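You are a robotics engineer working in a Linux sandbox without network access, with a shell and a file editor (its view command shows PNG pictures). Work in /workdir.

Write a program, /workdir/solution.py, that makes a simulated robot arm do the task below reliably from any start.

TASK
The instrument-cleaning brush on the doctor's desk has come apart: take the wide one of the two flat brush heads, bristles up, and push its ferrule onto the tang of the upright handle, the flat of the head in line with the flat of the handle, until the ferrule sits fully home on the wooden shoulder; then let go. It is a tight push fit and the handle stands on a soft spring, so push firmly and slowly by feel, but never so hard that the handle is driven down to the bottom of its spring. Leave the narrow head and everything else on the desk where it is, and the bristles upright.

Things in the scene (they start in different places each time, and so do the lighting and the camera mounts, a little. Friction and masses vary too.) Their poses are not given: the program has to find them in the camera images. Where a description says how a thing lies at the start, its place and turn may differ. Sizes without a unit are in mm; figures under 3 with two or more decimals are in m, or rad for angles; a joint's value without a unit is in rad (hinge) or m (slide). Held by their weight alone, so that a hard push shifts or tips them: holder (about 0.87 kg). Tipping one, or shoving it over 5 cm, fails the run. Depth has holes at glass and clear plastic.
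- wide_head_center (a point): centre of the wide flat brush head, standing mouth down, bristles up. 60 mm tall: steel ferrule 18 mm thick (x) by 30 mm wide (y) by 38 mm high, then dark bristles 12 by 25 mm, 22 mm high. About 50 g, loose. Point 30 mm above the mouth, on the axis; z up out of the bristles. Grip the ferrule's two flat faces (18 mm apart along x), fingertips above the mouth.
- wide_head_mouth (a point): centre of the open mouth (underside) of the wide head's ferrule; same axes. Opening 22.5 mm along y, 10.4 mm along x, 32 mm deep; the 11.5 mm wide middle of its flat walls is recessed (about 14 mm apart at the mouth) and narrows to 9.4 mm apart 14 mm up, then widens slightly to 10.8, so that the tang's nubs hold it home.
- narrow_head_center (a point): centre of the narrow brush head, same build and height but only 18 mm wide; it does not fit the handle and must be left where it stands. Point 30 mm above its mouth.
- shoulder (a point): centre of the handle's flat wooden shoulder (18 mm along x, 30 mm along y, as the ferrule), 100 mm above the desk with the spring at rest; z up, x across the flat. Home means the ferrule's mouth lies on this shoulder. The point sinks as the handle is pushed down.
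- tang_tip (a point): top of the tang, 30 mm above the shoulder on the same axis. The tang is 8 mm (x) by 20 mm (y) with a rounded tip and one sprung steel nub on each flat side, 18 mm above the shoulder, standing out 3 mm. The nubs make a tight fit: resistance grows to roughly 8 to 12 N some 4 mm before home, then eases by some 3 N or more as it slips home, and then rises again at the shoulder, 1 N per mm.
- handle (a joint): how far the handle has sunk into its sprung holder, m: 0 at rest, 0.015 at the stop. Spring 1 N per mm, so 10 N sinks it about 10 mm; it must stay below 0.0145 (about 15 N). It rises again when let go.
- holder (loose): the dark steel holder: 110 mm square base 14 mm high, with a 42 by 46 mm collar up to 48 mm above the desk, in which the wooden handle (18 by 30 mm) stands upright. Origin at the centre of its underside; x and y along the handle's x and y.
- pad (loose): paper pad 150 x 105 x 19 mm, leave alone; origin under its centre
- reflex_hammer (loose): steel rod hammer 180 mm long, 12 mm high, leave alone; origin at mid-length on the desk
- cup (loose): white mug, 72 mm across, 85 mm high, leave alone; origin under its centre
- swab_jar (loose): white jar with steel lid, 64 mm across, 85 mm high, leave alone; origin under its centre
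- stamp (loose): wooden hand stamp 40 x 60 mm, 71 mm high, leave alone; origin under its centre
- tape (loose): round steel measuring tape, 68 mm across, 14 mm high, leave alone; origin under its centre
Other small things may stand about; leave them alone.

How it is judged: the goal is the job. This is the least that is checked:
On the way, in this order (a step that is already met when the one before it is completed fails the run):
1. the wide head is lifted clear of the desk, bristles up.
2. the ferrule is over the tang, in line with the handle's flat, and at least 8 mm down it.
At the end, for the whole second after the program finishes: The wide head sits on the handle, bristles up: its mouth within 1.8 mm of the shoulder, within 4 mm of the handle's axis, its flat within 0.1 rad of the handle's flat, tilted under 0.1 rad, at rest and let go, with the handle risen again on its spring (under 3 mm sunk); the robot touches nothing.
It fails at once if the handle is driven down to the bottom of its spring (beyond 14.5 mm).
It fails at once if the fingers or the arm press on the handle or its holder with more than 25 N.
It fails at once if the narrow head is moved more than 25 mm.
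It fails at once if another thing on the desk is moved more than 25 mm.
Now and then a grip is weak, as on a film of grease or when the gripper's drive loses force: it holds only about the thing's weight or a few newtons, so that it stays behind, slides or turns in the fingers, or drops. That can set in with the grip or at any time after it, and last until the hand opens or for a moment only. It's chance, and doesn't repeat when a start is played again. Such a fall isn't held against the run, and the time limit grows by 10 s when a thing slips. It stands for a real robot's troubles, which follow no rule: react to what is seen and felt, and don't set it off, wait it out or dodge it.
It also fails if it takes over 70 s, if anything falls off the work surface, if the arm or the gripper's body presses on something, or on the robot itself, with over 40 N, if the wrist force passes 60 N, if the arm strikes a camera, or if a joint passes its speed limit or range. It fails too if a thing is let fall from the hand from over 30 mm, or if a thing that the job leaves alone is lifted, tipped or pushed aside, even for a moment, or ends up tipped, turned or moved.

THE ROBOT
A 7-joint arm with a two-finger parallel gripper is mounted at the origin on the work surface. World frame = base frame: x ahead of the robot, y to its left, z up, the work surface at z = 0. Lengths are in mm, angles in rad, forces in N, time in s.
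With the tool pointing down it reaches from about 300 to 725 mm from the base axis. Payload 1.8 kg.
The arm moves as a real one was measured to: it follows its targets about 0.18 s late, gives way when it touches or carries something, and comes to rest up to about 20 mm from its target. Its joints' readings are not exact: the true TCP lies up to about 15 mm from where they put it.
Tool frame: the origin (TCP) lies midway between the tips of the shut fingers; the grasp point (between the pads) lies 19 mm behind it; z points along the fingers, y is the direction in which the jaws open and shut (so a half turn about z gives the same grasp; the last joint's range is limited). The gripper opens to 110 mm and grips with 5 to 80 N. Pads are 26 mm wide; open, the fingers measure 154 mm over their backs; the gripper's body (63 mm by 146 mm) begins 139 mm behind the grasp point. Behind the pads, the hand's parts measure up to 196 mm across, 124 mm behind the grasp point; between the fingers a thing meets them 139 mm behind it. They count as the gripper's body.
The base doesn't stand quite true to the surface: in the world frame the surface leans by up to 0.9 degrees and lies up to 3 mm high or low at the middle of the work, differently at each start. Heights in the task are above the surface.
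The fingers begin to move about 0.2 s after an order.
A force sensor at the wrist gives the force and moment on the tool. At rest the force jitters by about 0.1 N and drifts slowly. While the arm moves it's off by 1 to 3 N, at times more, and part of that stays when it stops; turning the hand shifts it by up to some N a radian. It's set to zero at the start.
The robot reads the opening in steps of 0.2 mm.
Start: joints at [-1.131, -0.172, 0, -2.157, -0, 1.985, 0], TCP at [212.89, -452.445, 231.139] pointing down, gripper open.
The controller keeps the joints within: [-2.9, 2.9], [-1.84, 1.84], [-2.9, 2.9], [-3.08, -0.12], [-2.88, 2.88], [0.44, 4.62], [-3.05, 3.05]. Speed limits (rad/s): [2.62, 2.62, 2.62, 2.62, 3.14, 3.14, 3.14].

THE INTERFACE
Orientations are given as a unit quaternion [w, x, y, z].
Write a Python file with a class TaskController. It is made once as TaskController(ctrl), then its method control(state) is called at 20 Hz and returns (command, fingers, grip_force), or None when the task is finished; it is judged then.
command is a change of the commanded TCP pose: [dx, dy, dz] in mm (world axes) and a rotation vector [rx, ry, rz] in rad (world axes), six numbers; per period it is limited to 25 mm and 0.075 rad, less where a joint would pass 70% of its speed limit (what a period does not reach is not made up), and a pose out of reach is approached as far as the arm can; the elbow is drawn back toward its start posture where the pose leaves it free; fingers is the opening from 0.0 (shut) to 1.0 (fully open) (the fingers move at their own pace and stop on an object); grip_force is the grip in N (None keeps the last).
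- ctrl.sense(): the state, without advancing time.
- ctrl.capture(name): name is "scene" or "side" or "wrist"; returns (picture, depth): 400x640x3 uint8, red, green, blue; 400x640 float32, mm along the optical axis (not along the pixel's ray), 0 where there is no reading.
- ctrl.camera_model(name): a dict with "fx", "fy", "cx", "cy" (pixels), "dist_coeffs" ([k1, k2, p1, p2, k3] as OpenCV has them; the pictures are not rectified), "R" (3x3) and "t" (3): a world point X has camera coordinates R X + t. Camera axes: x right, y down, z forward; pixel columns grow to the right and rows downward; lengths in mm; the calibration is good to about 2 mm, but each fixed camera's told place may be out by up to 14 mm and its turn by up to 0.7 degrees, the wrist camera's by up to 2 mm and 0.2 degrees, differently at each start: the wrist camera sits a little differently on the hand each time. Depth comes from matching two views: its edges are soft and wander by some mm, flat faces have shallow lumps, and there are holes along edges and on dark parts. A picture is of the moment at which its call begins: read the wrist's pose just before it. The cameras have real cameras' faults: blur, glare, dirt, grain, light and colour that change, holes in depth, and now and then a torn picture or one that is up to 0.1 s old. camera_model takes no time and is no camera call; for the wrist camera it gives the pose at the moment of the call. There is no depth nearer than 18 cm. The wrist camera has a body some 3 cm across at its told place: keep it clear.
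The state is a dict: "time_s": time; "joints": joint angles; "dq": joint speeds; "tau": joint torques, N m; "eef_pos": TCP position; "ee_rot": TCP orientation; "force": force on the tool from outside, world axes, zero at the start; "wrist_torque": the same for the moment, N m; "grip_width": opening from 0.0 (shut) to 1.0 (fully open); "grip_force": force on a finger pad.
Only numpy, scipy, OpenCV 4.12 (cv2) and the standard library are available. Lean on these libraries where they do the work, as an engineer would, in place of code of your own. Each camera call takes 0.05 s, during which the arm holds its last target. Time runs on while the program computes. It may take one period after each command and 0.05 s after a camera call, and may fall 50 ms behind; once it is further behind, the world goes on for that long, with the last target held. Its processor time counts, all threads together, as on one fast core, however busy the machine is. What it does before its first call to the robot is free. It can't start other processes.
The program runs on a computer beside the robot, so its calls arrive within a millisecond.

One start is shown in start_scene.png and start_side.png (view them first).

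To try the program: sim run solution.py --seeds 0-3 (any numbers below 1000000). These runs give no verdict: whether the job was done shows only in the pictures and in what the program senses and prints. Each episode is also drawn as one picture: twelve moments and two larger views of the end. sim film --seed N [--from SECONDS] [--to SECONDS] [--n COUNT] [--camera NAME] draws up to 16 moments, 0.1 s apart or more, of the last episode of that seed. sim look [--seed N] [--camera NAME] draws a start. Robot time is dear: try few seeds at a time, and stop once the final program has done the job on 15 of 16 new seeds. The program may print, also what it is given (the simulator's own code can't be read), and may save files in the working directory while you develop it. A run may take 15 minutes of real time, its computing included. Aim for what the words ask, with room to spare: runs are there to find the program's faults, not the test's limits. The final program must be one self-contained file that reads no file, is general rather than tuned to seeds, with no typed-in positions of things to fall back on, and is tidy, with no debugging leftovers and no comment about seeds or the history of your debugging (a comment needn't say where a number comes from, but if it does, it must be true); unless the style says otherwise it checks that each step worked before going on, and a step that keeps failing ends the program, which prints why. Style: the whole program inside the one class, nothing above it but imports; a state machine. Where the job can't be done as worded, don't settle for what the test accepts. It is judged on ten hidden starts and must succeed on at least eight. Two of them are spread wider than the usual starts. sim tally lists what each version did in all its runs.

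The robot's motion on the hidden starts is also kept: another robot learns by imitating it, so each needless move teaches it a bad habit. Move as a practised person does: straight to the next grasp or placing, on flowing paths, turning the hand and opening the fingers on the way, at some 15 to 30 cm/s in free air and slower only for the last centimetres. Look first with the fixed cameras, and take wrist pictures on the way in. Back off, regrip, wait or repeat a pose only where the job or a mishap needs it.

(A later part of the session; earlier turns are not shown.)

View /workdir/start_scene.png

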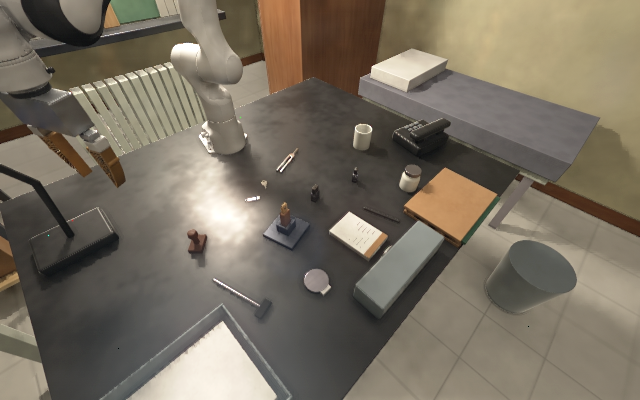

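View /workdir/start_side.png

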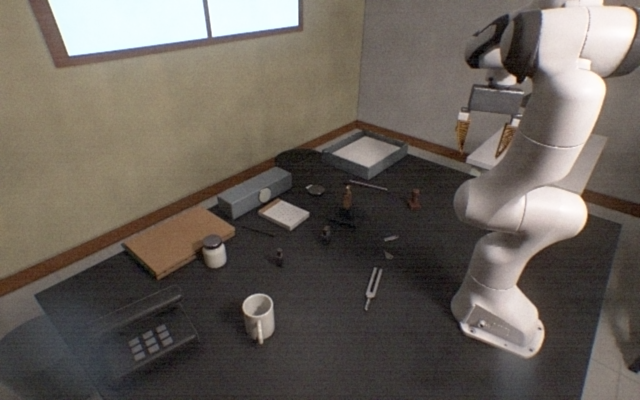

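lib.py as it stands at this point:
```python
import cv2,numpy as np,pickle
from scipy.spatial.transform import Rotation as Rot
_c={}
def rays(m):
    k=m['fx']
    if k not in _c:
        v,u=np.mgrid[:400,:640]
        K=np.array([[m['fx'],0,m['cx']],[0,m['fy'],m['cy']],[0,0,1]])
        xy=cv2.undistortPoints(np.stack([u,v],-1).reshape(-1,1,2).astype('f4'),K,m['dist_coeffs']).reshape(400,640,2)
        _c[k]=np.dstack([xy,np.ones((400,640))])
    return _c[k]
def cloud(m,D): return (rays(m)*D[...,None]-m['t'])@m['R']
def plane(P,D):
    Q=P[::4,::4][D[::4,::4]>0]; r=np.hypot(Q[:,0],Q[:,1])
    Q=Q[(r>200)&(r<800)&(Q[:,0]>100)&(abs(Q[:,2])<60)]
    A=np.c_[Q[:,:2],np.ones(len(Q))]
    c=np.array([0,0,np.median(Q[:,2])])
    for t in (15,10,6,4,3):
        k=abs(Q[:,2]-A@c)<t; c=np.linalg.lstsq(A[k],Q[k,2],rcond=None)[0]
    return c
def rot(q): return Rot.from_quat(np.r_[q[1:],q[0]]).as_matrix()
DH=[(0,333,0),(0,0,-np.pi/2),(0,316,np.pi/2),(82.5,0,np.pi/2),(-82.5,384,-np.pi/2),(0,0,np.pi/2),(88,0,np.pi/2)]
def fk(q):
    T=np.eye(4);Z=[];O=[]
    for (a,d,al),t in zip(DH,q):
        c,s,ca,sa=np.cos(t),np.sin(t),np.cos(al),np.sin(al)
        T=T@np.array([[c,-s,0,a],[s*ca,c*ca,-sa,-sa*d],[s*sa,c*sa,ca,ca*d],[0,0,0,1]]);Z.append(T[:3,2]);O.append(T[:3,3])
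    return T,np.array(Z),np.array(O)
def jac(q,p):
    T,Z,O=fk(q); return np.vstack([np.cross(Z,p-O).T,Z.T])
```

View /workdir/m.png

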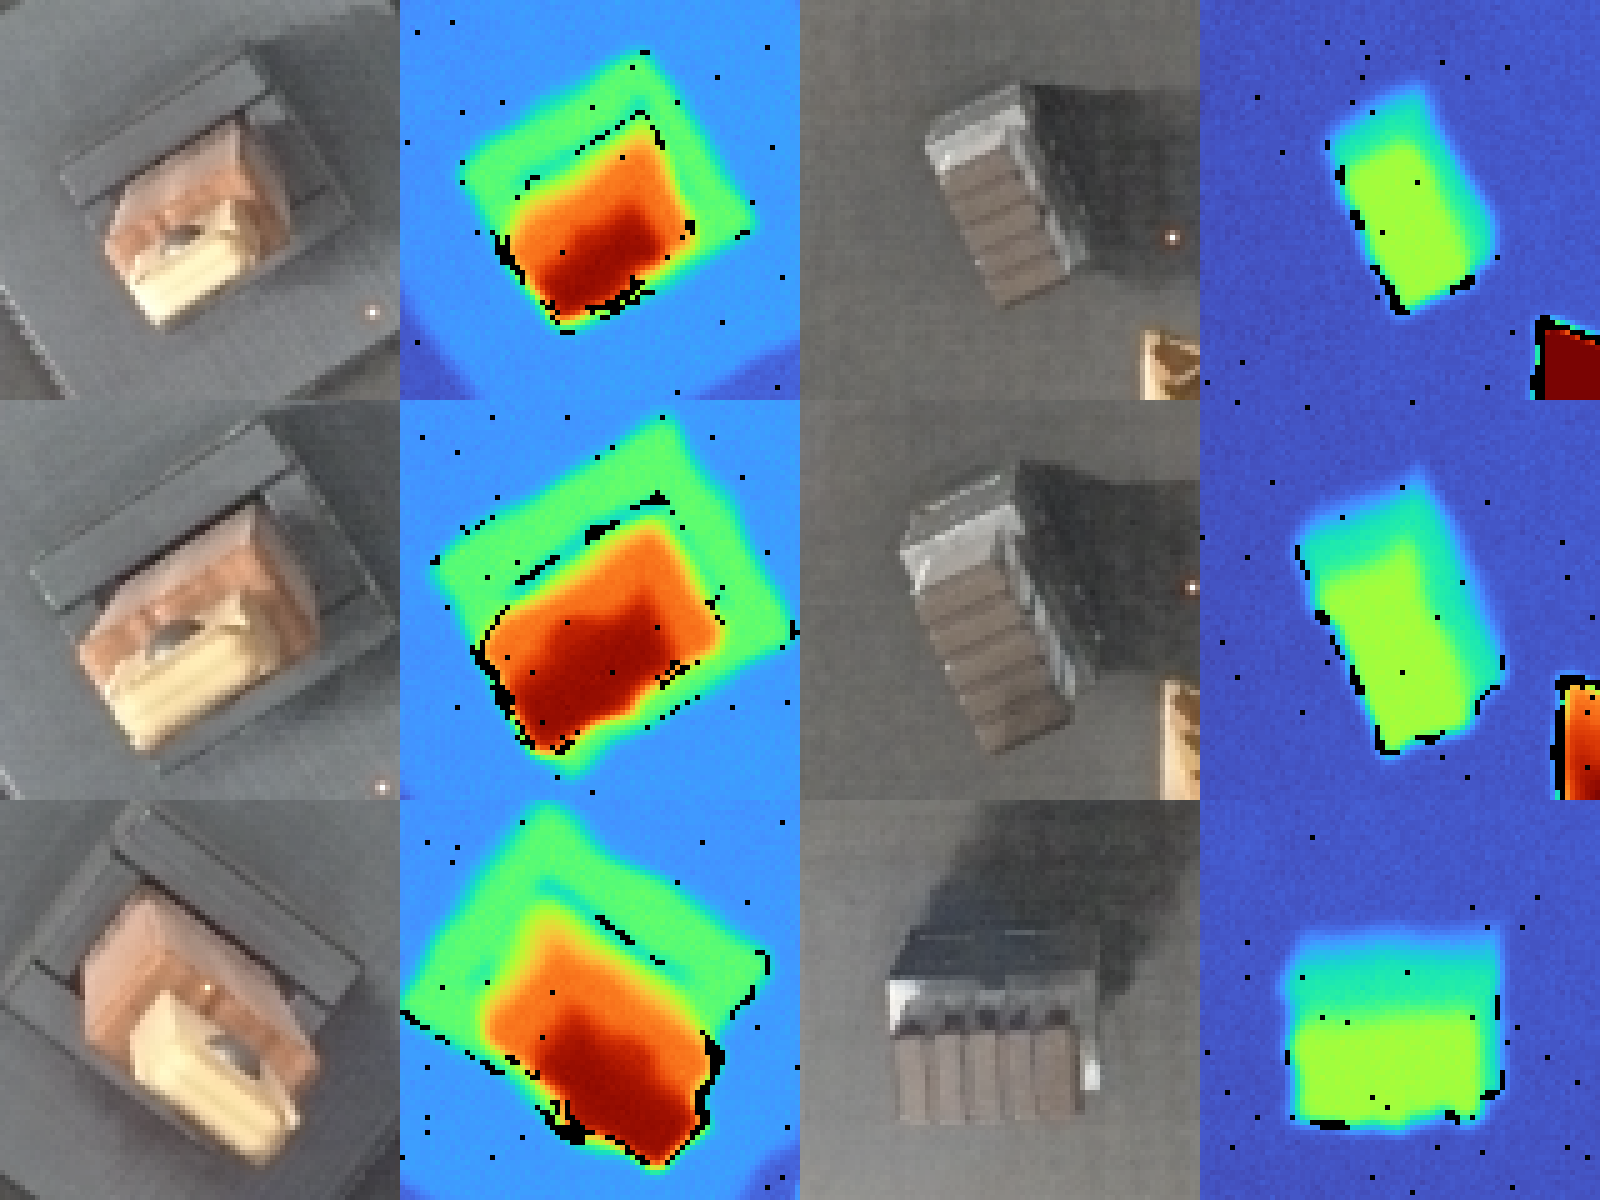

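```bash
cd /workdir; which gcc g++ cc; cat > a2.py <<'E'
from lib import *
from scipy.optimize import least_squares
np.set_printoptions(suppress=True,linewidth=200,precision=3)
log,pics=pickle.load(open('data/p1.pkl','rb'))
q0=np.array([-1.131,-0.172,0,-2.157,0,1.985,0])
def FK(q):
    T,Z,O=fk(q);p=T[:3,3]+348.3*T[:3,2];return p,T[:3,:3],np.vstack([np.cross(Z,p-O).T/1000,Z.T])
t=np.array([l[0]['time_s'] for l in log]);Q=np.array([l[0]['joints'] for l in log]);V=np.array([l[0]['dq'] for l in log]);TAU=np.array([l[0]['tau'] for l in log])
def ik(k):
    q=q0.copy();p0,R0,_=FK(q);dp=p0-log[0][0]['eef_pos'];dR=R0@rot(log[0][0]['ee_rot']).T;out=[]
    for st,p,R in log:
        for it in range(3):
            pp,RR,J=FK(q);e=np.r_[(p+dp-pp)/1000,Rot.from_matrix(dR@R@RR.T).as_rotvec()];Ji=np.linalg.pinv(J)
            q=q+Ji@e+(it==0)*k*(np.eye(7)-Ji@J)@(q0-q)
        out.append(q)
    return np.array(out)
for k in (.02,.03,.04,.05,.06,.1):
    qd=ik(k);print(k,np.std((qd-Q)[:,2]),(qd-Q)[[60,80,240,330],2])
E
python3 a2.py
```

```text
0.02 0.15948594475431305 [0.15  0.211 0.491 0.46 ]
0.03 0.16523233379180244 [0.148 0.206 0.496 0.463]
0.04 0.16842371381334426 [0.146 0.203 0.496 0.463]
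0.05 0.17046371901445956 [0.146 0.201 0.495 0.463]
0.06 0.17188078409547877 [0.145 0.2   0.495 0.462]
0.1 0.17482246434718776 [0.144 0.196 0.494 0.461]
which: no gcc in (/usr/local/sbin:/usr/local/bin:/usr/sbin:/usr/bin:/sbin:/bin)
which: no g++ in (/usr/local/sbin:/usr/local/bin:/usr/sbin:/usr/bin:/sbin:/bin)
which: no cc in (/usr/local/sbin:/usr/local/bin:/usr/sbin:/usr/bin:/sbin:/bin)
```

```bash
cd /workdir; sed -i 's/@(q0-q)/@((q0-q)*np.eye(7)[2])/' a2.py; python3 a2.py
```

```text
0.02 0.026386388692368302 [0.063 0.086 0.041 0.021]
0.03 0.021468747334531815 [ 0.024  0.036 -0.006  0.017]
0.04 0.02604045797420295 [-0.009 -0.004 -0.03   0.023]
0.05 0.033908648078764425 [-0.038 -0.036 -0.042  0.03 ]
0.06 0.04165239379903262 [-0.063 -0.061 -0.05   0.036]
0.1 0.06363440231456 [-0.132 -0.117 -0.06   0.048]
```

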